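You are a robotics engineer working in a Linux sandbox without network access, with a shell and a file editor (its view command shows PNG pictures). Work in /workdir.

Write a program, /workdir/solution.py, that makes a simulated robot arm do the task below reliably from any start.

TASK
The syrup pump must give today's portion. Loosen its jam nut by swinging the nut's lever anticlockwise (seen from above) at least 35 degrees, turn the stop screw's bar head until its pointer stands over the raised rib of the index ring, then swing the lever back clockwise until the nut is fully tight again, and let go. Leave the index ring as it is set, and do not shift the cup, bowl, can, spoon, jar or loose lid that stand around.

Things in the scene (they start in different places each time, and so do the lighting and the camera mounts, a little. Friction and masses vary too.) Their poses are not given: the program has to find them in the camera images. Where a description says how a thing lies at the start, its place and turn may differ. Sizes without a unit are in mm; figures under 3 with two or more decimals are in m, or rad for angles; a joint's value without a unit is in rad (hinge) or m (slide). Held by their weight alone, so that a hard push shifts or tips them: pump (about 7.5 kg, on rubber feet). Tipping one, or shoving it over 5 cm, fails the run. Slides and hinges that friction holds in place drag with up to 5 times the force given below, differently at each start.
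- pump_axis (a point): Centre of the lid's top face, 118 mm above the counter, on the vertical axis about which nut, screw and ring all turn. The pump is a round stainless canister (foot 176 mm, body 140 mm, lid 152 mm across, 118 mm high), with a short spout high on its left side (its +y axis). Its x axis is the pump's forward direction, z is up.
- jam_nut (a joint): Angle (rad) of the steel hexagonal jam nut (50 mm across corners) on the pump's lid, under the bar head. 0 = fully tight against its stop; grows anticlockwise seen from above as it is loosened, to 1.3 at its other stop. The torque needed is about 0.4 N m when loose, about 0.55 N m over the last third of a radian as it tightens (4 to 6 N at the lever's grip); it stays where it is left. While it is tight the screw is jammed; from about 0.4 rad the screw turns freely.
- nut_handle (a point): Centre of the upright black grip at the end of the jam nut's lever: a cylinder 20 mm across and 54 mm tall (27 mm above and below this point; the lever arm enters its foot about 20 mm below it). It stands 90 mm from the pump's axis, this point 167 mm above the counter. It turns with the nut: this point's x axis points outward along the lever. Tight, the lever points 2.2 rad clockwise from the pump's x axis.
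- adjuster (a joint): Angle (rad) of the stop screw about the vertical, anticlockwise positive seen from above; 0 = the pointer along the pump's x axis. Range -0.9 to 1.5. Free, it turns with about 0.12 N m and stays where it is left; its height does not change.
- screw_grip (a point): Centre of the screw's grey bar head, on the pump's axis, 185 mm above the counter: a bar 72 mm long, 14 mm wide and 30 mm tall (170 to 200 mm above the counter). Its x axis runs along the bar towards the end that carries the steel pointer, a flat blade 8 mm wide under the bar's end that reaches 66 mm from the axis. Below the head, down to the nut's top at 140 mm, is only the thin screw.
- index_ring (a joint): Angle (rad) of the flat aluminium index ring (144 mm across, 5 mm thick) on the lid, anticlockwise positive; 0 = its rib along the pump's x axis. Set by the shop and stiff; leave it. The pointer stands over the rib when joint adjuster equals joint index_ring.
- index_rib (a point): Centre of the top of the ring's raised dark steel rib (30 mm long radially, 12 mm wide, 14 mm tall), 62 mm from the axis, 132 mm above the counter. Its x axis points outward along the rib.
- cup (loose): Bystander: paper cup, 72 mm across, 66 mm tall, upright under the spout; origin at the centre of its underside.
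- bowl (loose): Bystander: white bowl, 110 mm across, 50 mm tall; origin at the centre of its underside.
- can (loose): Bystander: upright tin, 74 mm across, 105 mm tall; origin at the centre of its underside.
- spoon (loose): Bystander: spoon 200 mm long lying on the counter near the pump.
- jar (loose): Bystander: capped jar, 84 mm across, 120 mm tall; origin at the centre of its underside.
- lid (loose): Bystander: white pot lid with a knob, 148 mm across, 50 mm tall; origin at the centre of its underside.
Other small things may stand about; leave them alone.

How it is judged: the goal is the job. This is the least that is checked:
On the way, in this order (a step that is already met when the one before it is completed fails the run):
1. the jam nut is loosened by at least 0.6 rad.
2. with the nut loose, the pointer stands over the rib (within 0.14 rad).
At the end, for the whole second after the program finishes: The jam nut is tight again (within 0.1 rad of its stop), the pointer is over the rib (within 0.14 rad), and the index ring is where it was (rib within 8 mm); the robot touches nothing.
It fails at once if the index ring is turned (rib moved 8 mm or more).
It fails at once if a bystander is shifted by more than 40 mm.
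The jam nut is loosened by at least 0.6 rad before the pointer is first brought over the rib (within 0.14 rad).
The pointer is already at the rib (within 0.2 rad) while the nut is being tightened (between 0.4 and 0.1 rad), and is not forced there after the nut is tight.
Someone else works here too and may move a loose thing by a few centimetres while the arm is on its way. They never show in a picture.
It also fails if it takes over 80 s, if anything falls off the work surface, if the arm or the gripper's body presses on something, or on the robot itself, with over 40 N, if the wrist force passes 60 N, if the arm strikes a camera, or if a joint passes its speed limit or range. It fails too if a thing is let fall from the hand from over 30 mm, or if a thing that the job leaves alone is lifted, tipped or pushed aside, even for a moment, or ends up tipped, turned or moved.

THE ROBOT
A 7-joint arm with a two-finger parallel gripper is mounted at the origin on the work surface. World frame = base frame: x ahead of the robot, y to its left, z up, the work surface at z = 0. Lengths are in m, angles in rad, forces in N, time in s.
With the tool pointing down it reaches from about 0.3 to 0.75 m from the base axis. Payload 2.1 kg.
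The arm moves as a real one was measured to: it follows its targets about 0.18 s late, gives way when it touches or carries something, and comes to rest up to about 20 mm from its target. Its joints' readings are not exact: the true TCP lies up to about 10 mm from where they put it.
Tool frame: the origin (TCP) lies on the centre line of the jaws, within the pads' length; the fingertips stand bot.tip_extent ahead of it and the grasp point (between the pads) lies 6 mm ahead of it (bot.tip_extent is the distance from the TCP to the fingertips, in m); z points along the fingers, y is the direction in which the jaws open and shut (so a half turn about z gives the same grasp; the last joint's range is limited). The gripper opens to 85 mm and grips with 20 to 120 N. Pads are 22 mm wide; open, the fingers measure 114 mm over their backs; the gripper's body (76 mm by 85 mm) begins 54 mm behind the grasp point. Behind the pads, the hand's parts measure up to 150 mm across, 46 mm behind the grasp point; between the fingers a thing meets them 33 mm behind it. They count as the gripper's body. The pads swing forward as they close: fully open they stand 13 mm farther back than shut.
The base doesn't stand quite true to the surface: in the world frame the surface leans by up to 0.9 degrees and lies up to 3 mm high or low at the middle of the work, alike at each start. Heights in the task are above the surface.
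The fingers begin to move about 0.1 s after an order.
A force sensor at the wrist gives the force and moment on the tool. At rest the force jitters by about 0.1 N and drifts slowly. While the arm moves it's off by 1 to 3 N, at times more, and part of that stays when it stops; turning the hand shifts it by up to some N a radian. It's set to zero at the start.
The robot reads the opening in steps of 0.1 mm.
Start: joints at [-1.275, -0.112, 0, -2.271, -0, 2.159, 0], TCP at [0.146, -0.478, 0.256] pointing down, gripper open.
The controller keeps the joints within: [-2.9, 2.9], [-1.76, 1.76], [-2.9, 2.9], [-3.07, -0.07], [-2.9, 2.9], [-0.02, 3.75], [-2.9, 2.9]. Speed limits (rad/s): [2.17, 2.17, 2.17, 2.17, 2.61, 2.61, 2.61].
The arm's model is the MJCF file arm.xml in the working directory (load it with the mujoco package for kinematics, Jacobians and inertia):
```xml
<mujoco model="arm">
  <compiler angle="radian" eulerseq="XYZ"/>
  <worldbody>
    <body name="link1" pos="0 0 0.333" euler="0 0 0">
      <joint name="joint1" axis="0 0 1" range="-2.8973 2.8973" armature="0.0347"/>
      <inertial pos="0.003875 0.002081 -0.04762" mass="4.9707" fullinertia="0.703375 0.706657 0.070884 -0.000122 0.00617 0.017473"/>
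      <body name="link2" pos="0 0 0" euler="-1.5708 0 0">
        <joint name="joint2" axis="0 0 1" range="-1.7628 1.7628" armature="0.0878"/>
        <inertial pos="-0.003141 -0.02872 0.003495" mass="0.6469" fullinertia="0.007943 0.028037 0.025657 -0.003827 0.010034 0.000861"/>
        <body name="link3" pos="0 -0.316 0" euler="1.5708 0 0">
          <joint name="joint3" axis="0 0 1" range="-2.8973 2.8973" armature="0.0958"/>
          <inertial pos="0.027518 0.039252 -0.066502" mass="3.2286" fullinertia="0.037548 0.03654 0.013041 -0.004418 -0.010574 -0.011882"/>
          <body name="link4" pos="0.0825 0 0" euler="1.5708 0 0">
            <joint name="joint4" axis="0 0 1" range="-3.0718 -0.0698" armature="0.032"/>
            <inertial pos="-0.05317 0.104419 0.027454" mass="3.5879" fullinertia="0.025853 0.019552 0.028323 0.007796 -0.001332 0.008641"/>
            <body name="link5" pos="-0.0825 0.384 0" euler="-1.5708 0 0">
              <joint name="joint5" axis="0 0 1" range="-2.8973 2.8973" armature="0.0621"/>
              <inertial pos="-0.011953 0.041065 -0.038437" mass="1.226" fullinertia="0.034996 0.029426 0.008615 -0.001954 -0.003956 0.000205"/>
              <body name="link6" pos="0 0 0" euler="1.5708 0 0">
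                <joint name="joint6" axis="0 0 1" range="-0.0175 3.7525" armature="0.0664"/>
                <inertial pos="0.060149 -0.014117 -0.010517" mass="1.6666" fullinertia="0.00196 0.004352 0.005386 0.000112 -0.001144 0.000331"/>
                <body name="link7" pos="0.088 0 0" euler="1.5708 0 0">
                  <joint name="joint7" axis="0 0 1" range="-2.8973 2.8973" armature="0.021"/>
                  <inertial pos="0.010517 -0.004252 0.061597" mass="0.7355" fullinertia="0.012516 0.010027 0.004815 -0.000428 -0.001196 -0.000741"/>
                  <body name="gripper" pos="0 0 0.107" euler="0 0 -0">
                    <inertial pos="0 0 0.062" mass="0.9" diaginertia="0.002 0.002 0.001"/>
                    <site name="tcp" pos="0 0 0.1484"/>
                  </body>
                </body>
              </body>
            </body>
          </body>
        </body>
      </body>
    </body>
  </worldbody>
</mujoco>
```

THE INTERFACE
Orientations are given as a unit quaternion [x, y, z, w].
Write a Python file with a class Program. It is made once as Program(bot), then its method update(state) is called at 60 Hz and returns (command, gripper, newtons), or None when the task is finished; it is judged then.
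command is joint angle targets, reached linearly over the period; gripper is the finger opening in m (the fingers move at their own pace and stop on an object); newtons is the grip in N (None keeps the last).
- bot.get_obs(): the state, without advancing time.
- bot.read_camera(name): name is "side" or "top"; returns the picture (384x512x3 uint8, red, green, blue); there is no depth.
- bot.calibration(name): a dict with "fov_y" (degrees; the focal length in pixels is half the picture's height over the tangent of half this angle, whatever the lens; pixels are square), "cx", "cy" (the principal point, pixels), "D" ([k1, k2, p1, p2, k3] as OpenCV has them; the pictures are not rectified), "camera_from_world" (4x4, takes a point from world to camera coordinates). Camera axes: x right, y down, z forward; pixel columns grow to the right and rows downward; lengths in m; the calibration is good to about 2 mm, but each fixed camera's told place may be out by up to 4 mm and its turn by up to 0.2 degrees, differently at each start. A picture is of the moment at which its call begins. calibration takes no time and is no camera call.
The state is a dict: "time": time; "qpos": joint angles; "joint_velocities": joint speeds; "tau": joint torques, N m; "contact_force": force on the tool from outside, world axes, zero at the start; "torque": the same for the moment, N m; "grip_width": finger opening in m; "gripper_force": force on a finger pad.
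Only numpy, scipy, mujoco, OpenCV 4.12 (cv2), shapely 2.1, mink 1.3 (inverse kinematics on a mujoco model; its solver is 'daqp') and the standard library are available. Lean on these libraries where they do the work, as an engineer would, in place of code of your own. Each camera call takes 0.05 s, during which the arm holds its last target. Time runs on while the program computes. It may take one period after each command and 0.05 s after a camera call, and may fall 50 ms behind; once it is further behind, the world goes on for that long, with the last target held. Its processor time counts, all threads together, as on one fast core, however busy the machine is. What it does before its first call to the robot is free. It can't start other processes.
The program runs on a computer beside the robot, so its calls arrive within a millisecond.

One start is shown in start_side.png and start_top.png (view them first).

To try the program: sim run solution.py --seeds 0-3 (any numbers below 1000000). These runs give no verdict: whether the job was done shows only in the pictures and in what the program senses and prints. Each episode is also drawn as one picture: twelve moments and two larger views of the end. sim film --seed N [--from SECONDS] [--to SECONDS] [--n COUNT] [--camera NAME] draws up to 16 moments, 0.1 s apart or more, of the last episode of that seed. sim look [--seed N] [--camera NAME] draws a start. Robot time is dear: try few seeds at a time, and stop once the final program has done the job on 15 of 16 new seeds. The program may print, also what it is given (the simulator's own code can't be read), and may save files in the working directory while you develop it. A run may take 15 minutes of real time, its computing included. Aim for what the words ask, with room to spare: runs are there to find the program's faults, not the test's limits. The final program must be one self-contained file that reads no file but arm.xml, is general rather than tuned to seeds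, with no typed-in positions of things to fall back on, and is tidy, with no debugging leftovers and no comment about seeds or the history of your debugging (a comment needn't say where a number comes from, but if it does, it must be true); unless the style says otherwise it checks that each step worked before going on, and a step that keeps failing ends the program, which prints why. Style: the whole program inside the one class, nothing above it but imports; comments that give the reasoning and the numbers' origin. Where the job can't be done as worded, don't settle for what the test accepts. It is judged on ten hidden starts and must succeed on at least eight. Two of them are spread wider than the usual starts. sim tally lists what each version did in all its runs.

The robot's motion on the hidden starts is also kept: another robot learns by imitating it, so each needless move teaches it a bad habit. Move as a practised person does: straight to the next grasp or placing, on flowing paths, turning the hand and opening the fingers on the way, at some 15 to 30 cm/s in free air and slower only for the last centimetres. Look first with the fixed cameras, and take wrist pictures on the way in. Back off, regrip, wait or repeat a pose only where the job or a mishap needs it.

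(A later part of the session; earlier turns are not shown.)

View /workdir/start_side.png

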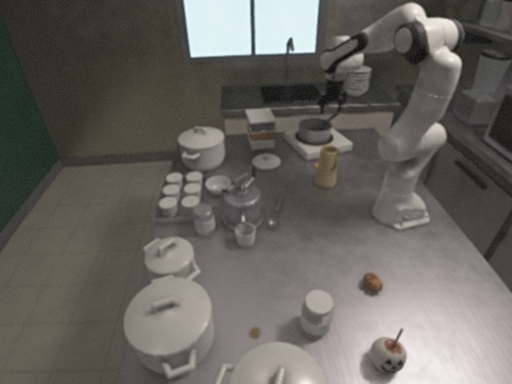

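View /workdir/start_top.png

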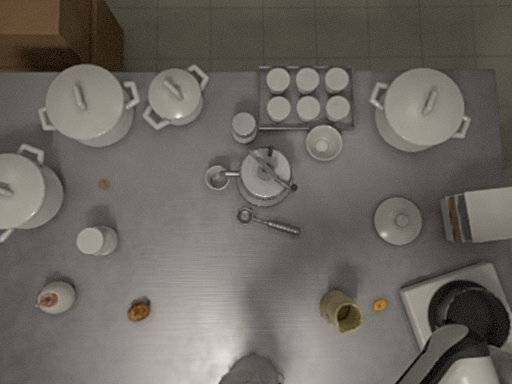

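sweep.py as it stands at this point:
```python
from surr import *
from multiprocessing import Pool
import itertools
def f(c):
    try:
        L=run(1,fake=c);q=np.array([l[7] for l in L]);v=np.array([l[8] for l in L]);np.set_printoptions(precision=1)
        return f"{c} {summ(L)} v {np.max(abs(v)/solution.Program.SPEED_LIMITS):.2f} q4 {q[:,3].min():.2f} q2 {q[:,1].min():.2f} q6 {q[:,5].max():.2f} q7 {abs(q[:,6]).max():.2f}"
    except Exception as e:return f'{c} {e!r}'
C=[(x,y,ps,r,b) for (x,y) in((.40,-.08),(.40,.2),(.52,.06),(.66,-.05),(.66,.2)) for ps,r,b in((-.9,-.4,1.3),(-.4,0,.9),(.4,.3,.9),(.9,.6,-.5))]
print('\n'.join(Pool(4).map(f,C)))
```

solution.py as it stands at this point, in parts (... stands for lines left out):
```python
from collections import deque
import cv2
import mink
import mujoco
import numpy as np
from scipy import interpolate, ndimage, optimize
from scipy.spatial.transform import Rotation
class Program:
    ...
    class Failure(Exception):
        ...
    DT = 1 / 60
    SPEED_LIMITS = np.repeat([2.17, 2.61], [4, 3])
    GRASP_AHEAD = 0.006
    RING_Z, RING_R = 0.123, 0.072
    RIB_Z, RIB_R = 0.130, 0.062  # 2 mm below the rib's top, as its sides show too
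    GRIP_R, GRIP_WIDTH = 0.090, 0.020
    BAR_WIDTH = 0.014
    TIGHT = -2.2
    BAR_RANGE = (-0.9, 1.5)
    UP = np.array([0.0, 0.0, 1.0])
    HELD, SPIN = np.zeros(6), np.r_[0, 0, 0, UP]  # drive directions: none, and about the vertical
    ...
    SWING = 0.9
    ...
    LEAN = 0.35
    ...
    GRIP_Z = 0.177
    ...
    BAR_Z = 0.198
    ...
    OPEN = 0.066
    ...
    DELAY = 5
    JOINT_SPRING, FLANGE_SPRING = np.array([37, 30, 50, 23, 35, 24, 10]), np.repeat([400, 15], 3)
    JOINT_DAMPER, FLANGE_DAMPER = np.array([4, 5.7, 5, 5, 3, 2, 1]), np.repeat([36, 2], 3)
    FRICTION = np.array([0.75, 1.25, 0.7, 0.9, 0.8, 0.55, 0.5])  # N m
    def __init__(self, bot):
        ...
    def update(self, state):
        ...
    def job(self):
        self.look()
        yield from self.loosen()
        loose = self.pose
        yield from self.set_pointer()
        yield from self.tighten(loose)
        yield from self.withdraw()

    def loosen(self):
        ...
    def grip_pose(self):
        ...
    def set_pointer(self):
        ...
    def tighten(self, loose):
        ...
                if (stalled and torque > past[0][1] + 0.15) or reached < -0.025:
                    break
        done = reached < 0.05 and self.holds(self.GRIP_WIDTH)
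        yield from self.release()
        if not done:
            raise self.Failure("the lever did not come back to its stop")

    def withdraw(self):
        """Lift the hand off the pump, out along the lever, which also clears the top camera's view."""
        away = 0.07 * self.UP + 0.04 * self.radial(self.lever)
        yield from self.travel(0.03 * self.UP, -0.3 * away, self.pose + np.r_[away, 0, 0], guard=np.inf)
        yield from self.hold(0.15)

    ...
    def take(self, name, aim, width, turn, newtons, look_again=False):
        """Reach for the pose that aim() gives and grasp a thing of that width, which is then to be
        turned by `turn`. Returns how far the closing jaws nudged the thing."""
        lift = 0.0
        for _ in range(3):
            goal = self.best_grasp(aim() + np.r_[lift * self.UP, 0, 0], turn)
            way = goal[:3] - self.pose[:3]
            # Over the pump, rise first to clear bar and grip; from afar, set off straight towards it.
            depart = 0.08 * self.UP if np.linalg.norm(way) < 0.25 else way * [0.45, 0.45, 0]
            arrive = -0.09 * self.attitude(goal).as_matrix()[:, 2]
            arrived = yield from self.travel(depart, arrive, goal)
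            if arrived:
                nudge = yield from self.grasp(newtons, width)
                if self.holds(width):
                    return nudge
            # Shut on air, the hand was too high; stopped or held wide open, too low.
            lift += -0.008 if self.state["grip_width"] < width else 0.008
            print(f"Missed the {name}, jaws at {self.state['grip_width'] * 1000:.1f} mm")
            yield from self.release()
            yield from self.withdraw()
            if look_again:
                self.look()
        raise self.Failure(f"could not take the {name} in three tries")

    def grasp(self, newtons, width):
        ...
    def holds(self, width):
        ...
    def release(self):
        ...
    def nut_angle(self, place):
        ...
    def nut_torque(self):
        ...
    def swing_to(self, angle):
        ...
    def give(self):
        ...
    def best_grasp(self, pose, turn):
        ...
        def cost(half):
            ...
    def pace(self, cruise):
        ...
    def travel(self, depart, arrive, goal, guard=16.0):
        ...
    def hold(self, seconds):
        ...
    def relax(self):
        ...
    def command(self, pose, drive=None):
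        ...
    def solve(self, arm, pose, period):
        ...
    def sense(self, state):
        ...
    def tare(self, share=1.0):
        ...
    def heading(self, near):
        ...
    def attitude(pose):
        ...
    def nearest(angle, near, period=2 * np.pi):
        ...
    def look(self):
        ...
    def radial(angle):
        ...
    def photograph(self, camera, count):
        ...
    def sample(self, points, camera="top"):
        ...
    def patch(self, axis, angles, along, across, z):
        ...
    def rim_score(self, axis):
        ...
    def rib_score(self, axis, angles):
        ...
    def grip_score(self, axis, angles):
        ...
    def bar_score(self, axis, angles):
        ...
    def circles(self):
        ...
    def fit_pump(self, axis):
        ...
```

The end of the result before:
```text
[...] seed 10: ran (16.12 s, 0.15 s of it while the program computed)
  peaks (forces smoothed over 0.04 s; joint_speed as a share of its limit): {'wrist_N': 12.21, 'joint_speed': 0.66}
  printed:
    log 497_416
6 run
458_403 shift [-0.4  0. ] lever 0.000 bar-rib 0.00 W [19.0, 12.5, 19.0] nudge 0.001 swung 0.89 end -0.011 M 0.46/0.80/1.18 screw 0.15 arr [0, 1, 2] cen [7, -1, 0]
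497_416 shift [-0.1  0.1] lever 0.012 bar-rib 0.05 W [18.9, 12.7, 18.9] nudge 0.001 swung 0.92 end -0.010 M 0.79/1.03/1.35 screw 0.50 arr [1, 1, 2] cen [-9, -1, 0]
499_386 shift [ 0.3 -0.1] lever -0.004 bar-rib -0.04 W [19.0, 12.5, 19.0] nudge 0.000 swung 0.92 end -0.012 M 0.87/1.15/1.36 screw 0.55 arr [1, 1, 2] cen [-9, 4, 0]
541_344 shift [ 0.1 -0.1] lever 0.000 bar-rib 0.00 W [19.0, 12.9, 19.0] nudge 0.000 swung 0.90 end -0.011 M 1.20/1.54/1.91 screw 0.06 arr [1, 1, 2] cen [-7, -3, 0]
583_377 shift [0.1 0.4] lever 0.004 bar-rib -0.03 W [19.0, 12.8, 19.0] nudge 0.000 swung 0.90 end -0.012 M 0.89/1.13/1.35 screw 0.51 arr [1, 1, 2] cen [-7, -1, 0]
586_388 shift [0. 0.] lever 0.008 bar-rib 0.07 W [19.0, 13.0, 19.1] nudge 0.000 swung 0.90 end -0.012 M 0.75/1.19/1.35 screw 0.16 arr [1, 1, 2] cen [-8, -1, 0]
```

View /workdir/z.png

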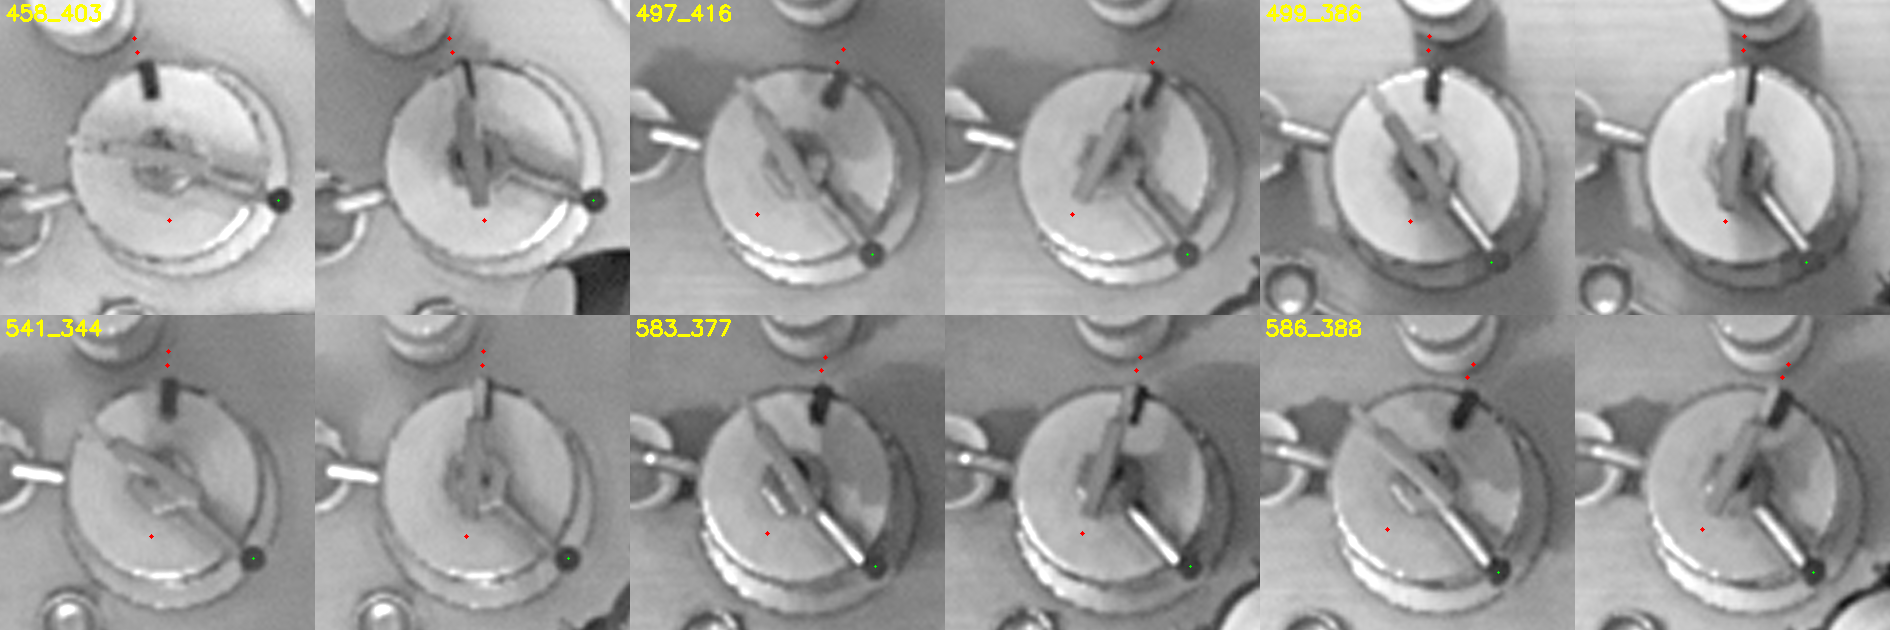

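```bash
cd /workdir; python - <<'E'
s=open('solution.py').read()
def rep(a,b):
    global s
    assert a in s,a
    s=s.replace(a,b)
def between(a,b,n):
    global s
    i=s.index(a);j=s.index(b,i);s=s[:i]+n+s[j:]
between("            # Over the pump, rise first","            if arrived:","""            # Over the pump, rise first to clear bar and grip; from afar, set off straight towards it.
            # Either way come in along the fingers, lined up before their tips are level with the thing.
            near = np.linalg.norm(way) < 0.25
            depart = 0.08 * self.UP if near else way * [0.5, 0.5, 0]
            arrive = -(0.09 if near else 0.15) * self.attitude(goal).as_matrix()[:, 2]
            arrived = yield from self.travel(depart, arrive, goal)
""")
rep("""            yield from self.withdraw()
            if look_again:""","""            yield from self.withdraw(0.16 if look_again else 0.04)  # far enough to uncover the pump
            if look_again:""")
rep("        yield from self.withdraw()\n","        yield from self.withdraw(0.04)\n")
between("    def withdraw","        yield from self.travel(0.03",'''    def withdraw(self, distance):
        """Lift the hand clear of the pump and this far out along the lever."""
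        away = 0.07 * self.UP + distance * self.radial(self.lever)
''')
rep("self.travel(0.03 * self.UP, -0.3 * away,","self.travel(0.04 * self.UP, -0.3 * away,")
open('solution.py','w').write(s)
E
python sweep.py | cut -c1-150; cat solution.py wrap.txt > dev.py; cp dev.py mishap.py; cat >> mishap.py <<'E'
_Q=Program
class Program(_Q):
    BAR_Z=0.186
    n=0
    def look(s):
        super().look();s.n+=1
        if s.n==1: s.axis=s.axis+0.04*s.radial(s.lever)
E
rm logs/*; sim run mishap.py --seeds 11; python endchk.py $(ls logs | sed 's/.pkl//'); cat solution.py
```

View /workdir/z.png

```text
(0.4, -0.08, -0.9, -0.4, 1.3) T14.6 trav rms 3.3 max 6.0 arrive [1.4 1.1 0.6] Fmax 17.4 Mmax 0.85 th 0.811 0.000 yaw -0.003 v 0.65 q4 -2.95 q2 -0.91 q
(0.4, -0.08, -0.4, 0, 0.9) T13.2 trav rms 3.5 max 5.9 arrive [0.4 0.6 2.3] Fmax 12.4 Mmax 0.84 th 0.853 0.000 yaw -0.005 v 0.65 q4 -2.94 q2 -0.78 q6 2
(0.4, -0.08, 0.4, 0.3, 0.9) T13.2 trav rms 3.4 max 7.2 arrive [0.8 0.5 0.3] Fmax 13.5 Mmax 0.83 th 0.896 0.000 yaw -0.005 v 0.64 q4 -2.60 q2 -0.33 q6 
(0.4, -0.08, 0.9, 0.6, -0.5) T13.7 trav rms 3.6 max 8.3 arrive [1.1 1.  0.3] Fmax 14.9 Mmax 0.87 th 0.953 0.000 yaw 0.005 v 0.65 q4 -2.61 q2 -0.32 q6 
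(0.4, 0.2, -0.9, -0.4, 1.3) T15.7 trav rms 3.4 max 5.7 arrive [0.7 1.  0.9] Fmax 15.2 Mmax 0.96 th 0.832 0.000 yaw -0.003 v 0.68 q4 -2.99 q2 -1.16 q6 
(0.4, 0.2, -0.4, 0, 0.9) T14.8 trav rms 3.3 max 5.6 arrive [1.2 0.8 1.1] Fmax 18.3 Mmax 0.97 th 0.849 0.000 yaw -0.005 v 0.65 q4 -2.94 q2 -1.05 q6 2.5
(0.4, 0.2, 0.4, 0.3, 0.9) T13.9 trav rms 3.4 max 5.6 arrive [0.6 0.7 2.1] Fmax 11.8 Mmax 0.83 th 0.904 0.000 yaw -0.004 v 0.65 q4 -2.79 q2 -0.67 q6 2.
(0.4, 0.2, 0.9, 0.6, -0.5) T14.2 trav rms 3.7 max 8.7 arrive [0.9 1.3 0.5] Fmax 15.7 Mmax 0.84 th 0.927 0.000 yaw 0.004 v 0.64 q4 -2.62 q2 -0.54 q6 2.
(0.52, 0.06, -0.9, -0.4, 1.3) T15.5 trav rms 3.3 max 6.5 arrive [1.4 0.8 0.2] Fmax 14.8 Mmax 0.81 th 0.834 0.000 yaw -0.003 v 0.81 q4 -2.90 q2 -0.81 q
(0.52, 0.06, -0.4, 0, 0.9) T13.9 trav rms 3.6 max 6.5 arrive [1.2 0.9 1.6] Fmax 13.1 Mmax 0.82 th 0.849 0.000 yaw -0.005 v 0.64 q4 -2.82 q2 -0.71 q6 2
(0.52, 0.06, 0.4, 0.3, 0.9) T13.9 trav rms 3.4 max 6.9 arrive [1.  0.7 0.8] Fmax 12.4 Mmax 0.85 th 0.900 0.000 yaw -0.005 v 0.65 q4 -2.44 q2 -0.32 q6 
(0.52, 0.06, 0.9, 0.6, -0.5) T14.4 trav rms 3.6 max 8.1 arrive [1.2 1.8 0.5] Fmax 15.8 Mmax 0.98 th 0.944 0.000 yaw 0.004 v 0.64 q4 -2.41 q2 -0.27 q6 
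(0.66, -0.05, -0.9, -0.4, 1.3) T15.6 trav rms 3.4 max 6.9 arrive [1.3 1.5 0.7] Fmax 14.8 Mmax 0.96 th 0.826 0.000 yaw -0.003 v 0.67 q4 -2.56 q2 -0.40 
(0.66, -0.05, -0.4, 0, 0.9) T14.0 trav rms 3.7 max 6.9 arrive [1.2 0.6 2.2] Fmax 12.8 Mmax 0.99 th 0.844 0.000 yaw -0.005 v 0.65 q4 -2.49 q2 -0.32 q6 
(0.66, -0.05, 0.4, 0.3, 0.9) T14.0 trav rms 3.4 max 6.6 arrive [1.5 1.2 0.8] Fmax 12.6 Mmax 0.97 th 0.904 0.000 yaw -0.005 v 0.65 q4 -2.33 q2 -0.18 q6
(0.66, -0.05, 0.9, 0.6, -0.5) T14.3 trav rms 3.5 max 6.7 arrive [1.1 1.3 0.9] Fmax 13.0 Mmax 0.83 th 0.945 0.000 yaw 0.004 v 0.65 q4 -2.32 q2 -0.17 q6
(0.66, 0.2, -0.9, -0.4, 1.3) T16.2 trav rms 3.5 max 6.6 arrive [1.6 1.7 1.2] Fmax 13.3 Mmax 0.92 th 0.826 0.000 yaw -0.003 v 0.81 q4 -2.72 q2 -0.61 q6
(0.66, 0.2, -0.4, 0, 0.9) T14.7 trav rms 3.7 max 6.6 arrive [1.2 1.1 1.5] Fmax 13.9 Mmax 0.93 th 0.844 0.000 yaw -0.005 v 0.65 q4 -2.68 q2 -0.55 q6 2.
(0.66, 0.2, 0.4, 0.3, 0.9) T14.5 trav rms 3.5 max 6.6 arrive [1.2 1.2 1.3] Fmax 13.0 Mmax 0.97 th 0.905 0.000 yaw -0.005 v 0.65 q4 -2.52 q2 -0.38 q6 2
(0.66, 0.2, 0.9, 0.6, -0.5) T14.8 trav rms 3.7 max 6.8 arrive [1.  1.8 1.1] Fmax 12.9 Mmax 0.96 th 0.939 0.000 yaw 0.004 v 0.65 q4 -2.48 q2 -0.33 q6 2
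seed 11: ran (23.07 s, 0.4 s of it while the program computed)
  peaks (forces smoothed over 0.04 s; joint_speed as a share of its limit): {'wrist_N': 8.96, 'joint_speed': 0.66}
  printed:
    Missed the lever's grip, jaws at 0.0 mm
    Missed the bar head, jaws at 21.4 mm
    log 516_342
seed 11 drawn, picture: /workdir/pics/film_27_11.png
1 run
516_342 shift [-0.1 -0. ] lever 0.000 bar-rib 0.02 W [0.0, 18.4, 21.4, 12.5, 18.5] nudge 0.000 swung 0.93 end -0.025 M 0.36/0.45/0.58 screw 0.49 arr [1, 1, 1, 3, 2] cen [0, -5, 0, 0, 0]
from collections import deque

import cv2
import mink
import mujoco
import numpy as np
from scipy import interpolate, ndimage, optimize
from scipy.spatial.transform import Rotation


class Program:
    """Loosen the pump's jam nut, set the pointer over the rib, tighten the nut again.

    The pump is found in the fixed cameras' pictures before the arm hides it. The rest is done by
    feel: jaws shut on the freed bar square it to the hand, so the hand's yaw is the pointer's angle.

    A hand pose is [x, y, z, yaw, lean]: the grasp point, the heading of the tool's x axis, and how
    far the fingers lean from straight down towards that heading. Each step is a generator that
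    yields one command per control period.
    """

    class Failure(Exception):
        """A step did not work; the message says why."""

    # From the task's description.
    DT = 1 / 60
    SPEED_LIMITS = np.repeat([2.17, 2.61], [4, 3])
    GRASP_AHEAD = 0.006
    RING_Z, RING_R = 0.123, 0.072
    RIB_Z, RIB_R = 0.130, 0.062  # 2 mm below the rib's top, as its sides show too
    GRIP_R, GRIP_WIDTH = 0.090, 0.020
    BAR_WIDTH = 0.014
    TIGHT = -2.2
    BAR_RANGE = (-0.9, 1.5)

    UP = np.array([0.0, 0.0, 1.0])
    HELD, SPIN = np.zeros(6), np.r_[0, 0, 0, UP]  # drive directions: none, and about the vertical

    # 52 degrees: still well over the 35 asked if the grip sits off the middle of the pads.
    SWING = 0.9
    # Leaning along the lever lays the pads aslant across the upright grip. They then catch it over
    # about 34 mm in place of 22, which covers the errors of camera and arm together.
    LEAN = 0.35
    # The grip's top (194 mm) stays well short of the palm, 33 mm behind the grasp point.
    GRIP_Z = 0.177
    # The fingertips, 19 mm lower, stay 9 mm above the bar's underside and so off the screw.
    BAR_Z = 0.198
    # Leaves 23 mm or more on each side of grip and bar.
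    OPEN = 0.066

    # Rounded from a fit to logged runs: the arm hears its targets five periods late, and pulls towards
    # them with springs and dampers on its joints and on its flange (moving, then turning).
    DELAY = 5
    JOINT_SPRING, FLANGE_SPRING = np.array([37, 30, 50, 23, 35, 24, 10]), np.repeat([400, 15], 3)
    JOINT_DAMPER, FLANGE_DAMPER = np.array([4, 5.7, 5, 5, 3, 2, 1]), np.repeat([36, 2], 3)
    FRICTION = np.array([0.75, 1.25, 0.7, 0.9, 0.8, 0.55, 0.5])  # N m

    def __init__(self, bot):
        self.bot = bot
        model = mujoco.MjModel.from_xml_path("arm.xml")
        self.sensed, self.ik = mink.Configuration(model), mink.Configuration(model)
        self.hand_task = mink.FrameTask("tcp", "site", position_cost=1.0, orientation_cost=0.5)
        # Joint 3 is held at zero: six joints are enough, and the elbow then can't wander.
        self.elbow_task = mink.PostureTask(model, cost=[0, 0, 1.0, 0, 0, 0, 0])
        self.elbow_task.set_target(np.zeros(7))
        speeds = {f"joint{i + 1}": 0.8 * limit for i, limit in enumerate(self.SPEED_LIMITS)}
        self.limits = [mink.ConfigurationLimit(model, min_distance_from_limits=0.05),
                       mink.VelocityLimit(model, speeds)]
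        self.pictures = {}
        self.wrench, self.wrench_zero = np.zeros(6), np.zeros(6)
        self.sense(bot.get_obs())
        self.pose, self.sag = np.zeros(5), np.zeros(7)
        self.relax()
        self.opening, self.newtons = self.OPEN, 40.0
        self.steps = self.job()

    def update(self, state):
        self.sense(state)
        try:
            return next(self.steps, None)
        except self.Failure as failure:
            print(f"Stopped: {failure}")
            return None

    # ------------------------------------------------------------------ the job

    def job(self):
        self.look()
        yield from self.loosen()
        loose = self.pose
        yield from self.set_pointer()
        yield from self.tighten(loose)
        yield from self.withdraw(0.04)

    def loosen(self):
        """Take the lever's grip, jaws along its path, and swing it anticlockwise."""
        nudge = yield from self.take("lever's grip", self.grip_pose, self.GRIP_WIDTH, self.SWING, 40.0,
                                     look_again=True)
        # From here on the lever is reckoned in the arm's own readings, so that their error cancels
        # when it is swung back. Closing jaws can only have nudged it away from its stop.
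        self.pivot = (self.position - self.GRIP_R * self.radial(self.lever)) * [1, 1, 0]
        # The jaws have centred on the grip, which shows that error across the lever, as it is at the bar too.
        across = self.radial(self.lever + np.pi / 2)
        self.axis = self.axis + ((self.pivot - self.axis) @ across - nudge) * across
        self.lever -= nudge / self.GRIP_R
        start = self.nut_angle(self.pose)
        for share in np.r_[self.pace(0.9), np.ones(self.DELAY)]:
            yield self.swing_to(start + share * (self.SWING - start))
        if self.nut_angle(self.position) < 0.77 or not self.holds(self.GRIP_WIDTH):
            yield from self.release()
            raise self.Failure("the lever did not swing far enough to free the screw")
        yield from self.release()

    def grip_pose(self):
        """The hand on the tight lever's grip. It leans less if the wrist, 0.36 m behind the grasp point
        in arm.xml, would leave the arm's reach (0.3 to 0.75 m) at either end of the swing."""
        outward = self.radial(self.lever + np.array([0.0, self.SWING]))
        for lean in np.linspace(self.LEAN, 0.0, 8):
            wrist = np.linalg.norm(self.axis + (self.GRIP_R + 0.36 * np.sin(lean)) * outward, axis=1)
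            if 0.30 < wrist.min() and wrist.max() < 0.75:
                break
        return np.r_[self.axis + self.GRIP_R * outward[0] + self.GRIP_Z * self.UP, self.lever, -lean]

    def set_pointer(self):
        """Take the bar head from above and turn it until the pointer is over the rib."""
        turn = self.rib - self.bar
        # 80 N on 22 mm pads squares the bar with 1.7 N m, three times its greatest drag.
        yield from self.take("bar head", lambda: np.r_[self.axis + self.BAR_Z * self.UP, self.bar, 0.0],
                             self.BAR_WIDTH, turn, 80.0)
        start = self.pose[3]
        for share in self.pace(abs(turn) / 1.2):
            yield self.command(np.r_[self.pose[:3] + self.give(), start + share * turn, 0.0], self.SPIN)
        for tick in range(60):  # the screw's drag may still hold the wrist back a little
            short = start + turn - self.heading(start + turn)
            if tick >= self.DELAY and abs(short) < 0.02:
                break
            yield self.command(self.pose, self.SPIN)
        done = abs(short) < 0.05 and self.holds(self.BAR_WIDTH)
        yield from self.release()
        if not done:
            raise self.Failure("the bar head did not turn to the rib")

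    def tighten(self, loose):
        """Take the grip where it was left and swing it back until the stop is felt.

        The pump turns on its feet at about twice the nut's drag, so the last millimetres are slow and
        end as soon as the stop is felt, or at the latest 2 mm past where the lever stood at the start."""
        yield from self.take("lever's grip", lambda: loose, self.GRIP_WIDTH, -self.SWING, 40.0)
        angle, rate, past = self.nut_angle(self.pose), 0.0, deque(maxlen=12)
        while angle > -0.15:
            rate = min(rate + 3.0 * self.DT, 1.0, 0.13 + 4.0 * max(angle - 0.05, 0.0))
            angle -= rate * self.DT
            yield self.swing_to(angle)
            reached, torque = self.nut_angle(self.position), self.nut_torque()
            past.append((reached, torque))
            # At the stop the hand stalls (under a third of its pace) while the torque climbs.
            if reached < 0.04 and len(past) == past.maxlen:
                stalled = past[-5][0] - reached < 4 * self.DT * rate / 3
                if (stalled and torque > past[0][1] + 0.15) or reached < -0.025:
                    break
        done = reached < 0.05 and self.holds(self.GRIP_WIDTH)
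        yield from self.release()
        if not done:
            raise self.Failure("the lever did not come back to its stop")

    def withdraw(self, distance):
        """Lift the hand clear of the pump and this far out along the lever."""
        away = 0.07 * self.UP + distance * self.radial(self.lever)
        yield from self.travel(0.04 * self.UP, -0.3 * away, self.pose + np.r_[away, 0, 0], guard=np.inf)
        yield from self.hold(0.15)

    # ------------------------------------------------------------------ handling

    def take(self, name, aim, width, turn, newtons, look_again=False):
        """Reach for the pose that aim() gives and grasp a thing of that width, which is then to be
        turned by `turn`. Returns how far the closing jaws nudged the thing."""
        lift = 0.0
        for _ in range(3):
            goal = self.best_grasp(aim() + np.r_[lift * self.UP, 0, 0], turn)
            way = goal[:3] - self.pose[:3]
            # Over the pump, rise first to clear bar and grip; from afar, set off straight towards it.
            # Either way come in along the fingers, lined up before their tips are level with the thing.
            near = np.linalg.norm(way) < 0.25
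            depart = 0.08 * self.UP if near else way * [0.5, 0.5, 0]
            arrive = -(0.09 if near else 0.15) * self.attitude(goal).as_matrix()[:, 2]
            arrived = yield from self.travel(depart, arrive, goal)
            if arrived:
                nudge = yield from self.grasp(newtons, width)
                if self.holds(width):
                    return nudge
            # Shut on air, the hand was too high; stopped or held wide open, too low.
            lift += -0.008 if self.state["grip_width"] < width else 0.008
            print(f"Missed the {name}, jaws at {self.state['grip_width'] * 1000:.1f} mm")
            yield from self.release()
            yield from self.withdraw(0.16 if look_again else 0.04)  # far enough to uncover the pump
            if look_again:
                self.look()
        raise self.Failure(f"could not take the {name} in three tries")

    def grasp(self, newtons, width):
        """Shut the jaws, letting the thing between them centre the hand. Returns how far the thing
        was nudged: the gap left at the first touch, less what the hand itself gave."""
        self.opening, self.newtons = 0.0, newtons
        yield from self.hold(0.15)  # the fingers are still under way
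        self.tare()
        widths, touch = deque(maxlen=5), None
        for _ in range(90):
            widths.append(self.state["grip_width"])
            if touch is None and self.state["gripper_force"] > 1.0:
                touch = self.position, (widths[-1] - width) / 2
            if len(widths) == widths.maxlen and np.ptp(widths) < 0.0004:
                break
            yield self.command(self.pose + np.r_[3 * self.give(), 0, 0], self.HELD)
        self.relax()
        if touch is None:
            return 0.0
        return max(0.0, touch[1] - abs((self.position - touch[0]) @ self.rotation[:, 1]))

    def holds(self, width):
        """Whether the jaws are shut on a thing of this width; the pads give by 1 to 2 mm."""
        return -0.005 < self.state["grip_width"] - width < 0.002

    def release(self):
        """Open the jaws far enough to leave; they open the rest of the way as the hand rises."""
< truncated lines 254-269 >
...self.position - 0.3 * self.rotation[:, 2] - self.pivot
        return self.wrench[5] + np.cross(arm, self.wrench[:3])[2]

    def swing_to(self, angle):
        """One period on the lever's arc: the angle is imposed, radius and height give way."""
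        place = self.pose[:3] + self.give()
        radius = (place - self.pivot) @ self.radial(self.lever + self.nut_angle(self.pose))
        pose = np.r_[self.pivot + radius * self.radial(self.lever + angle) + place[2] * self.UP,
                     self.pose[3] + angle - self.nut_angle(self.pose), self.pose[4]]
        return self.command(pose, np.r_[self.radial(self.lever + angle + np.pi / 2), 0, 0, 0])

    def give(self):
        """This period's step along the outside force: 2 mm/s per N above the sensor's 2.5 N of error."""
        force = self.wrench[:3]
        return self.DT * 0.002 * force * max(0.0, 1 - 2.5 / max(np.linalg.norm(force), 1e-9))

    # ------------------------------------------------------------------ moving

    def best_grasp(self, pose, turn):
        """Of a grasp and its half-turned twins, the one that turns the last joint least and still
        leaves it room (0.25 rad to spare) to go `turn` round the pump's axis afterwards."""
        yaw = self.nearest(pose[3], np.arctan2(pose[1], pose[0]) - turn / 2, np.pi)
        start = np.r_[pose[:3], yaw, pose[4] * np.cos(yaw - pose[3])]
        place = self.axis + Rotation.from_rotvec(turn * self.UP).apply(pose[:3] - self.axis)
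        end = np.r_[place, yaw + turn, start[4]]
        arm, wrist = mink.Configuration(self.ik.model, self.ik.q), []
        for here, there in ((self.pose, start), (start, end)):
            for share in (0.25, 0.5, 0.75, 1, 1):
                self.solve(arm, here + share * (there - here), 1.0)
            wrist.append(arm.q[6])

        def cost(half):
            angles = np.array(wrist) - half * np.pi
            return max(*np.abs(angles), 2.65), abs(angles[0] - self.ik.q[6])

        half = min((-1, 0, 1), key=cost)
        return np.r_[pose[:3], yaw + half * np.pi, start[4] * (-1) ** half]

    def pace(self, cruise):
        """Share of a move done at each period: even speed for `cruise` seconds, with smooth ramps."""
        speed = np.convolve(np.ones(int(cruise / self.DT) + 1), np.hanning(round(0.5 / self.DT)))
        return np.cumsum(speed) / speed.sum()

    def travel(self, depart, arrive, goal, guard=16.0):
        """One Bezier curve to the goal, with these handles at its ends, turning the hand on the way.
        Returns False if it met a force above `guard`, which is less than slides the pump."""
        share = np.linspace(0, 1, 30)
        handles = [self.pose[:3], self.pose[:3] + depart, goal[:3] + arrive, goal[:3]]
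        points = interpolate.BPoly(np.array(handles)[:, None], [0, 1])(share)
        turned = interpolate.BPoly(np.array([[0], [0.15], [0.95], [1]]), [0, 1])(share)
        path = np.c_[points, self.pose[3:] + np.outer(turned, goal[3:] - self.pose[3:])]
        # 28 cm/s, less over the last centimetres or where a joint would pass 65 % of its speed limit.
        speed = np.interp(np.linalg.norm(points[1:] - goal[:3], axis=1), [0.01, 0.06], [0.12, 0.28])
        arm = mink.Configuration(self.ik.model, self.ik.q)
        joints = [self.solve(arm, pose, 1.0) for pose in path]
        seconds = np.linalg.norm(np.c_[np.linalg.norm(np.diff(points, axis=0), axis=1) / speed,
                                       np.diff(joints, axis=0) / (0.65 * self.SPEED_LIMITS)], 6, axis=1)
        times = np.r_[0, np.cumsum(seconds)]
        self.tare()
        for pose in interpolate.CubicSpline(times, path)(times[-1] * self.pace(times[-1])):
            if np.linalg.norm(self.wrench[:3]) > guard:
                return False
            # The sensor's zero drifts as the hand turns; a bump builds up much faster.
            self.tare(self.DT)
            yield self.command(pose)
        return True

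    def hold(self, seconds):
        for _ in range(round(seconds / self.DT)):
            yield self.command(self.pose)

    def relax(self):
        """Make the place where the hand is its target, so that it stops pressing."""
        self.pose = np.r_[self.position, self.heading(self.pose[3]), self.pose[4]]
        self.joints, self.speeds = self.state["qpos"].copy(), np.zeros(7)
        self.sent = deque([self.joints], maxlen=self.DELAY + 1)
        self.effort = 0.0
        self.ik.update(self.joints)

    def command(self, pose, drive=None):
        """One period's command towards the hand pose.

        The targets lead the joints' path by the torque it needs, over the arm's stiffness. What error
        is left is summed up: in free air on all joints; while holding, only along `drive`, the
        direction (moving, turning) in which the thing is free, so that the arm never fights it.
        The gains are low because of the delay, with which stiffer feedback rings."""
        self.pose = pose
        self.solve(self.ik, pose, self.DT)
        # A critically damped filter (30 rad/s, implicit step) gives a smooth speed and acceleration.
        acceleration = 30 ** 2 * (self.ik.q - self.joints) - (2 * 30 + 30 ** 2 * self.DT) * self.speeds
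        acceleration /= (1 + 30 * self.DT) ** 2
        self.speeds = self.speeds + self.DT * acceleration
        self.joints = self.joints + self.DT * self.speeds
        self.sent.append(self.joints)
        error = self.sent[0] - self.state["qpos"]

        flange = self.ik.get_frame_jacobian("gripper", "body")
        spring = np.diag(self.JOINT_SPRING) + flange.T * self.FLANGE_SPRING @ flange
        damper = np.diag(self.JOINT_DAMPER) + flange.T * self.FLANGE_DAMPER @ flange
        torque = (self.ik.get_inertia_matrix() @ acceleration + damper @ self.speeds
                  + self.FRICTION * np.tanh(self.speeds / 0.02) + self.sag)
        if drive is None:
            self.sag = np.clip(self.sag + 1.5 * self.DT * spring @ error, -3, 3)
        elif drive.any():
            along = (drive.reshape(2, 3) @ self.rotation).ravel() @ self.ik.get_frame_jacobian("tcp", "site")
            self.effort += 3.0 * self.DT * (along @ error) / (along @ np.linalg.solve(spring, along))
            torque += self.effort * along
        return self.joints + np.linalg.solve(spring, torque) + 0.6 * error, self.opening, self.newtons

    def solve(self, arm, pose, period):
        """One step of inverse kinematics towards the hand pose; returns the joint angles."""
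        rotation = self.attitude(pose).as_matrix()
        tcp = pose[:3] - self.GRASP_AHEAD * rotation[:, 2]
        self.hand_task.set_target(mink.SE3.from_rotation_and_translation(mink.SO3.from_matrix(rotation), tcp))
        velocity = mink.solve_ik(arm, [self.hand_task, self.elbow_task], period, "daqp",
                                 damping=1e-6, limits=self.limits)
        arm.integrate_inplace(velocity, period)
        return arm.q

    def sense(self, state):
        self.state = state
        self.sensed.update(state["qpos"])
        tcp = self.sensed.get_transform_frame_to_world("tcp", "site")
        self.rotation = tcp.rotation().as_matrix()
        self.position = tcp.translation() + self.GRASP_AHEAD * self.rotation[:, 2]
        self.wrench += 0.4 * (np.r_[state["contact_force"], state["torque"]] - self.wrench_zero - self.wrench)

    def tare(self, share=1.0):
        self.wrench_zero += share * self.wrench
        self.wrench *= 1 - share

    def heading(self, near):
        """The hand's measured yaw, taken from the jaws' direction, which leaning leaves level."""
        return self.nearest(np.arctan2(self.rotation[1, 1], self.rotation[0, 1]) + np.pi / 2, near)

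    @staticmethod
    def attitude(pose):
        return Rotation.from_euler("ZYX", [pose[3], -pose[4], np.pi])

    @staticmethod
    def nearest(angle, near, period=2 * np.pi):
        return angle + period * np.round((near - angle) / period)

    # ------------------------------------------------------------------ seeing

    def look(self):
        """Find the pump's axis and the world angles of its lever, rib and pointer."""
        for _ in range(3):
            self.photograph("top", 3)
            self.photograph("side", 1)
            quality, axis, lever, rib = max(map(self.fit_pump, self.circles()), key=lambda fit: fit[0])
            if quality > 0.33:  # in sample pictures the pump scored over 0.5, all else under 0.3
                break
        else:
            raise self.Failure("the pump was not found in the pictures")
        # The screw's range is under half a turn, which tells the bar's ends apart. Angles at the rib
        # are left out: its edges would outscore the pointer's, and were the pointer that near it,
        # the jaws would still close on the bar and square it.
        forward = lever - self.TIGHT
        rib = self.nearest(rib, forward)
        angles = forward + np.arange(*self.BAR_RANGE, 0.02)
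        angles = angles[np.abs(angles - rib) > 0.4]
        self.axis, self.lever, self.rib = np.r_[axis, 0.0], lever, rib
        self.bar = angles[self.bar_score(axis, angles).argmax()]

    @staticmethod
    def radial(angle):
        """Horizontal unit vector(s) at the given angle(s)."""
        return np.stack([np.cos(angle), np.sin(angle), np.zeros_like(angle)], -1)

    def photograph(self, camera, count):
        """Mean of some pictures as log brightness, so that contrasts don't depend on the light."""
        grey = np.mean([self.bot.read_camera(camera).mean(2) for _ in range(count)], 0)
        self.pictures[camera] = np.log(grey + 5.0)

    def sample(self, points, camera="top"):
        """The last picture's values at world points (any shape x 3)."""
        picture, cal = self.pictures[camera], self.bot.calibration(camera)
        pose = cal["camera_from_world"]
        seen = points @ pose[:3, :3].T + pose[:3, 3]
        xy = seen[..., :2] / seen[..., 2:]
        r2 = (xy ** 2).sum(-1, keepdims=True)
        k1, k2, _, _, k3 = cal["D"]  # both lenses' tangential terms are zero
        focal = picture.shape[0] / 2 / np.tan(np.radians(cal["fov_y"]) / 2)
        uv = xy * (1 + r2 * (k1 + r2 * (k2 + r2 * k3))) * focal + [cal["cx"], cal["cy"]]
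        return ndimage.map_coordinates(picture, [uv[..., 1], uv[..., 0]], order=1, mode="nearest")

    def patch(self, axis, angles, along, across, z):
        """Top-picture samples on a grid that turns about the axis: [angle, along, across]."""
        angles = np.atleast_1d(angles)[:, None, None]
        points = (np.asarray(along)[:, None, None] * self.radial(angles)
                  + np.asarray(across)[:, None] * self.radial(angles + np.pi / 2))
        return self.sample(points + [axis[0], axis[1], z])

    def rim_score(self, axis):
        """High where an even face ends in the dark line of the ring's rounded edge, which in the
        pictures falls from 68 to 73 mm out. tanh keeps glints and shadows from pulling the fit."""
        radii = [0.063, 0.068, 0.073]
        ring = self.patch(axis, np.arange(0, 2 * np.pi, 0.05), radii, [0.0], self.RING_Z)[..., 0]
        face, rim = np.tanh(-np.diff(ring, axis=1) / 0.25).T
        return np.mean(rim - 0.5 * np.abs(face))

    def rib_score(self, axis, angles):
        """How much darker a 12 mm strip is than both its flanks and the ring inside it."""
        along = self.RIB_R + np.array([-0.021, -0.011, -0.007, -0.003, 0.001, 0.005])
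        grid = self.patch(axis, angles, along, [-0.012, -0.003, 0.003, 0.012], self.RIB_Z)
        strip = grid[:, 1:].mean(1)
        around = np.min([strip[:, 0], strip[:, 3], grid[:, 0, 1:3].mean(1)], 0)
        return around - strip[:, 1:3].mean(1)

    def grip_score(self, axis, angles):
        """How much darker the grip's place is than what lies round it, mean of both cameras.
        From above it is a spot, which a glint can grey; from the side an upright strip."""
        spots = self.GRIP_R * self.radial(np.atleast_1d(angles)) + [axis[0], axis[1], 0.180]
        around = self.radial(np.linspace(0, 2 * np.pi, 12, endpoint=False))
        inner = self.sample(spots[:, None] + 0.006 * around)
        outer = self.sample(spots[:, None] + 0.017 * around)
        top = np.sort(outer, 1)[:, :6].mean(1) - inner.mean(1)
        right = self.bot.calibration("side")["camera_from_world"][0, :3]
        grid = np.outer([-0.015, -0.005, 0.005], [0, 0, 1])[:, None] + np.outer([-0.02, -0.004, 0.004, 0.02], right)
        strip = self.sample(spots[:, None, None] + grid, "side").mean(1)
        side = np.minimum(strip[:, 0], strip[:, 3]) - strip[:, 1:3].mean(1)
        return (top + side) / 2

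    def bar_score(self, axis, angles):
        """Strength of the long edges, of either sign, of the bar's two ends and of its pointer."""
        score = 0.0
        for start, end, half_width, z in ((0.014, 0.034, 0.007, 0.195), (-0.034, -0.014, 0.007, 0.195),
                                          (0.040, 0.052, 0.004, 0.168), (0.052, 0.064, 0.004, 0.168)):
            across = np.add.outer([-half_width, half_width], [-0.0025, 0.0025]).ravel()
            strip = self.patch(axis, angles, np.linspace(start, end, 7), across, z).mean(1)
            score += np.sqrt(np.abs(strip[:, 1::2] - strip[:, ::2]) + 0.01).sum(1)
        return score

    def circles(self):
        """Centres of the best ring-sized circles within the arm's reach."""
        step = 0.002
        xs, ys = np.arange(0.20, 0.86, step), np.arange(-0.50, 0.50, step)
        grid = np.stack(np.meshgrid(xs, ys, [self.RING_Z], indexing="ij"), -1)[:, :, 0]
        gx, gy = np.gradient(self.sample(grid))
        # Squaring doubles the gradient's angle, so that edges of both signs vote alike.
        edges = (gx + 1j * gy) ** 2 / (gx ** 2 + gy ** 2 + 0.02 ** 2)
        span = np.arange(-42, 43) * step
        offset = span[:, None] + 1j * span
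        ring = np.exp(2j * np.angle(offset) - ((np.abs(offset) - self.RING_R - 0.001) / 0.003) ** 2)
        votes = cv2.filter2D(edges.real, -1, ring.real) + cv2.filter2D(edges.imag, -1, ring.imag)
        i, j = np.nonzero(votes == ndimage.maximum_filter(votes, 9))
        return [grid[i[k], j[k], :2] for k in np.argsort(-votes[i, j])[:8]]

    def fit_pump(self, axis):
        """Fit the rim near a guess, then seek grip and rib: (quality, axis, lever angle, rib angle).
        Of the round things only the pump has all three, so the quality is their geometric mean."""
        simplex = axis + np.array([[0, 0], [0.002, 0], [0, 0.002]])
        fit = optimize.minimize(lambda centre: -self.rim_score(centre), axis, method="Nelder-Mead",
                                options={"initial_simplex": simplex, "xatol": 2e-4, "fatol": 1e-3})
        angles = np.arange(-np.pi, np.pi, 0.01)
        grip, rib = self.grip_score(fit.x, angles), self.rib_score(fit.x, angles)
        quality = np.cbrt(np.prod(np.maximum([-fit.fun, grip.max(), rib.max()], 0)))
        return quality, fit.x, angles[grip.argmax()], angles[rib.argmax()]
```

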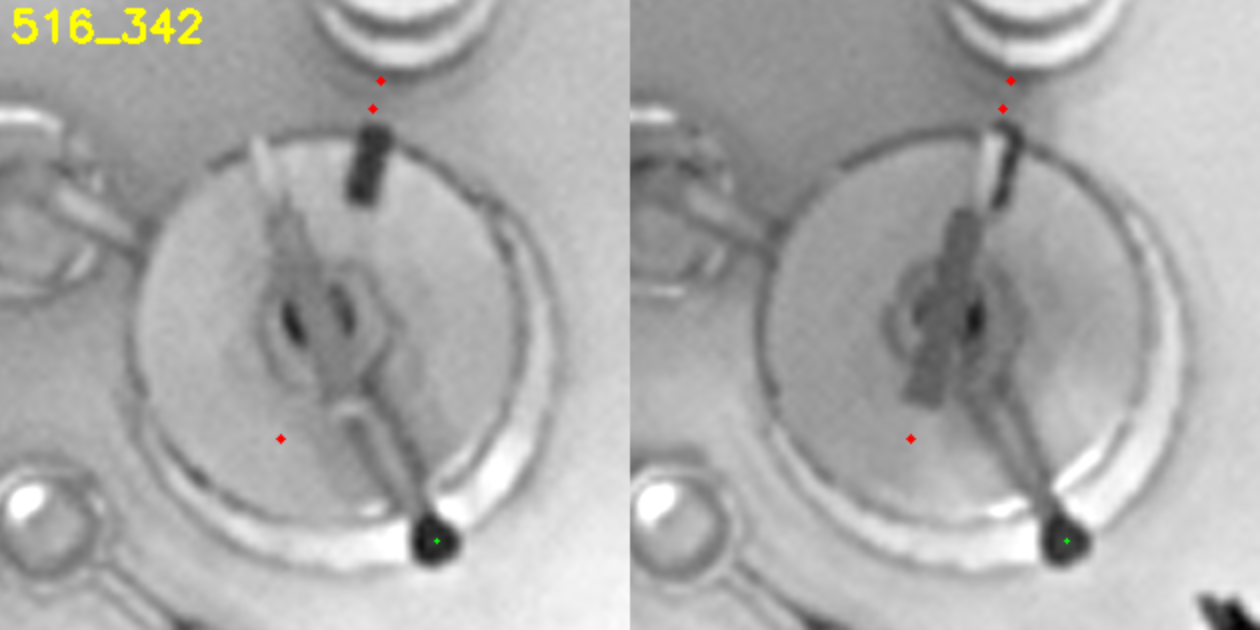

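```bash
cd /workdir; python - <<'E'
s=open('solution.py').read()
def rep(a,b):
    global s
    assert a in s,a
    s=s.replace(a,b)
rep("reached < -0.025","reached < -0.045");rep("at the latest 2 mm past","at the latest 4 mm past")
rep("The pump turns on its feet at about twice the nut's drag, so the last millimetres are slow and\n        end","Twice the nut's drag can turn the pump on its feet, so the last millimetres are slow and\n        end")
rep("        # The jaws have centred on the grip, which shows that error across the lever, as it is at the bar too.\n","        # Centring on the grip has measured that error across the lever; allow for it at the bar.\n")
rep("Returns False if it met a force above `guard`, which is less than slides the pump.","Returns False if it met a force above `guard`, by default half of what would tip the pump.")
rep("""        grid = np.outer([-0.015, -0.005, 0.005], [0, 0, 1])[:, None] + np.outer([-0.02, -0.004, 0.004, 0.02], right)
""","""        grid = (np.outer([-0.015, -0.005, 0.005], [0, 0, 1])[:, None]
                + np.outer([-0.02, -0.004, 0.004, 0.02], right))
""")
rep("""        if self.nut_angle(self.position) < 0.77 or not self.holds(self.GRIP_WIDTH):
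            yield from self.release()
            raise self.Failure("the lever did not swing far enough to free the screw")
        yield from self.release()
""","""        done = self.nut_angle(self.position) > 0.77 and self.holds(self.GRIP_WIDTH)
        yield from self.release()
        if not done:
            raise self.Failure("the lever did not swing far enough to free the screw")
""")
open('solution.py','w').write(s)
E
rm logs/*; cat solution.py wrap.txt > dev.py; sim run dev.py --seeds 100-107 | grep -v -e drawn -e printed; python endchk.py $(ls logs | sed 's/.pkl//')
```

View /workdir/z.png

```text
seed 100: ran (15.58 s, 0.2 s of it while the program computed)
  peaks (forces smoothed over 0.04 s; joint_speed as a share of its limit): {'wrist_N': 8.53, 'joint_speed': 0.66}
    log 478_201
seed 101: ran (16.68 s, 0.2 s of it while the program computed)
  peaks (forces smoothed over 0.04 s; joint_speed as a share of its limit): {'wrist_N': 9.23, 'joint_speed': 0.65}
    log 478_530
seed 102: ran (16.07 s, 0.2 s of it while the program computed)
  peaks (forces smoothed over 0.04 s; joint_speed as a share of its limit): {'wrist_N': 11.18, 'joint_speed': 0.65}
    log 506_393
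seed 103: ran (16.3 s, 0.2 s of it while the program computed)
  peaks (forces smoothed over 0.04 s; joint_speed as a share of its limit): {'wrist_N': 19.16, 'joint_speed': 0.65}
    log 488_213
seed 104: ran (16.17 s, 0.25 s of it while the program computed)
  peaks (forces smoothed over 0.04 s; joint_speed as a share of its limit): {'wrist_N': 11.86, 'joint_speed': 0.65}
    log 571_367
seed 105: ran (16.4 s, 0.25 s of it while the program computed)
  peaks (forces smoothed over 0.04 s; joint_speed as a share of its limit): {'wrist_N': 13.83, 'joint_speed': 0.65}
    log 510_395
seed 106: ran (16.37 s, 0.25 s of it while the program computed)
  peaks (forces smoothed over 0.04 s; joint_speed as a share of its limit): {'wrist_N': 8.63, 'joint_speed': 0.65}
    log 527_424
seed 107: ran (15.65 s, 0.2 s of it while the program computed)
  peaks (forces smoothed over 0.04 s; joint_speed as a share of its limit): {'wrist_N': 9.45, 'joint_speed': 0.65}
    log 553_189
8 run
478_201 shift [-0.3  0.1] lever -0.004 bar-rib 0.06 W [18.9, 13.0, 18.9] nudge 0.000 swung 0.91 end -0.011 M 0.59/0.92/1.11 screw 0.58 arr [1, 1, 2] cen [-3, -1, 0]
478_530 shift [ 0.4 -0.1] lever 0.004 bar-rib 0.05 W [18.9, 12.5, 19.0] nudge 0.000 swung 0.93 end -0.025 M 1.05/1.52/1.66 screw 0.02 arr [1, 1, 2] cen [-4, 0, 0]
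488_213 shift [-0.6 -0.6] lever 0.000 bar-rib 0.06 W [18.5, 12.4, 18.6] nudge 0.000 swung 0.84 end -0.012 M 1.10/1.59/1.82 screw 0.41 arr [1, 0, 1] cen [3, -3, 0]
506_393 shift [ 0.2 -0.1] lever -0.004 bar-rib 0.00 W [19.0, 12.5, 19.0] nudge 0.000 swung 0.90 end -0.012 M 0.86/1.23/1.35 screw 0.44 arr [1, 1, 2] cen [-7, 1, 0]
510_395 shift [-0.1 -0.1] lever -0.012 bar-rib -0.06 W [19.0, 12.7, 19.0] nudge 0.000 swung 0.87 end -0.028 M 1.10/1.72/1.93 screw 0.26 arr [1, 1, 3] cen [-12, 5, 0]
527_424 shift [ 0.2 -0.3] lever 0.000 bar-rib 0.03 W [18.8, 13.0, 18.9] nudge 0.000 swung 0.92 end -0.022 M 0.93/1.22/1.50 screw 0.64 arr [1, 1, 2] cen [-4, -1, 0]
553_189 shift [ 0.1 -0.1] lever 0.000 bar-rib 0.01 W [19.0, 12.5, 18.9] nudge 0.000 swung 0.89 end -0.010 M 0.67/1.13/1.43 screw 0.14 arr [1, 1, 2] cen [4, -3, 0]
571_367 shift [ 0.1 -0.1] lever 0.000 bar-rib 0.03 W [18.5, 12.5, 18.6] nudge 0.000 swung 0.93 end -0.017 M 0.79/1.15/1.19 screw 0.32 arr [1, 1, 2] cen [-11, 0, 0]
```

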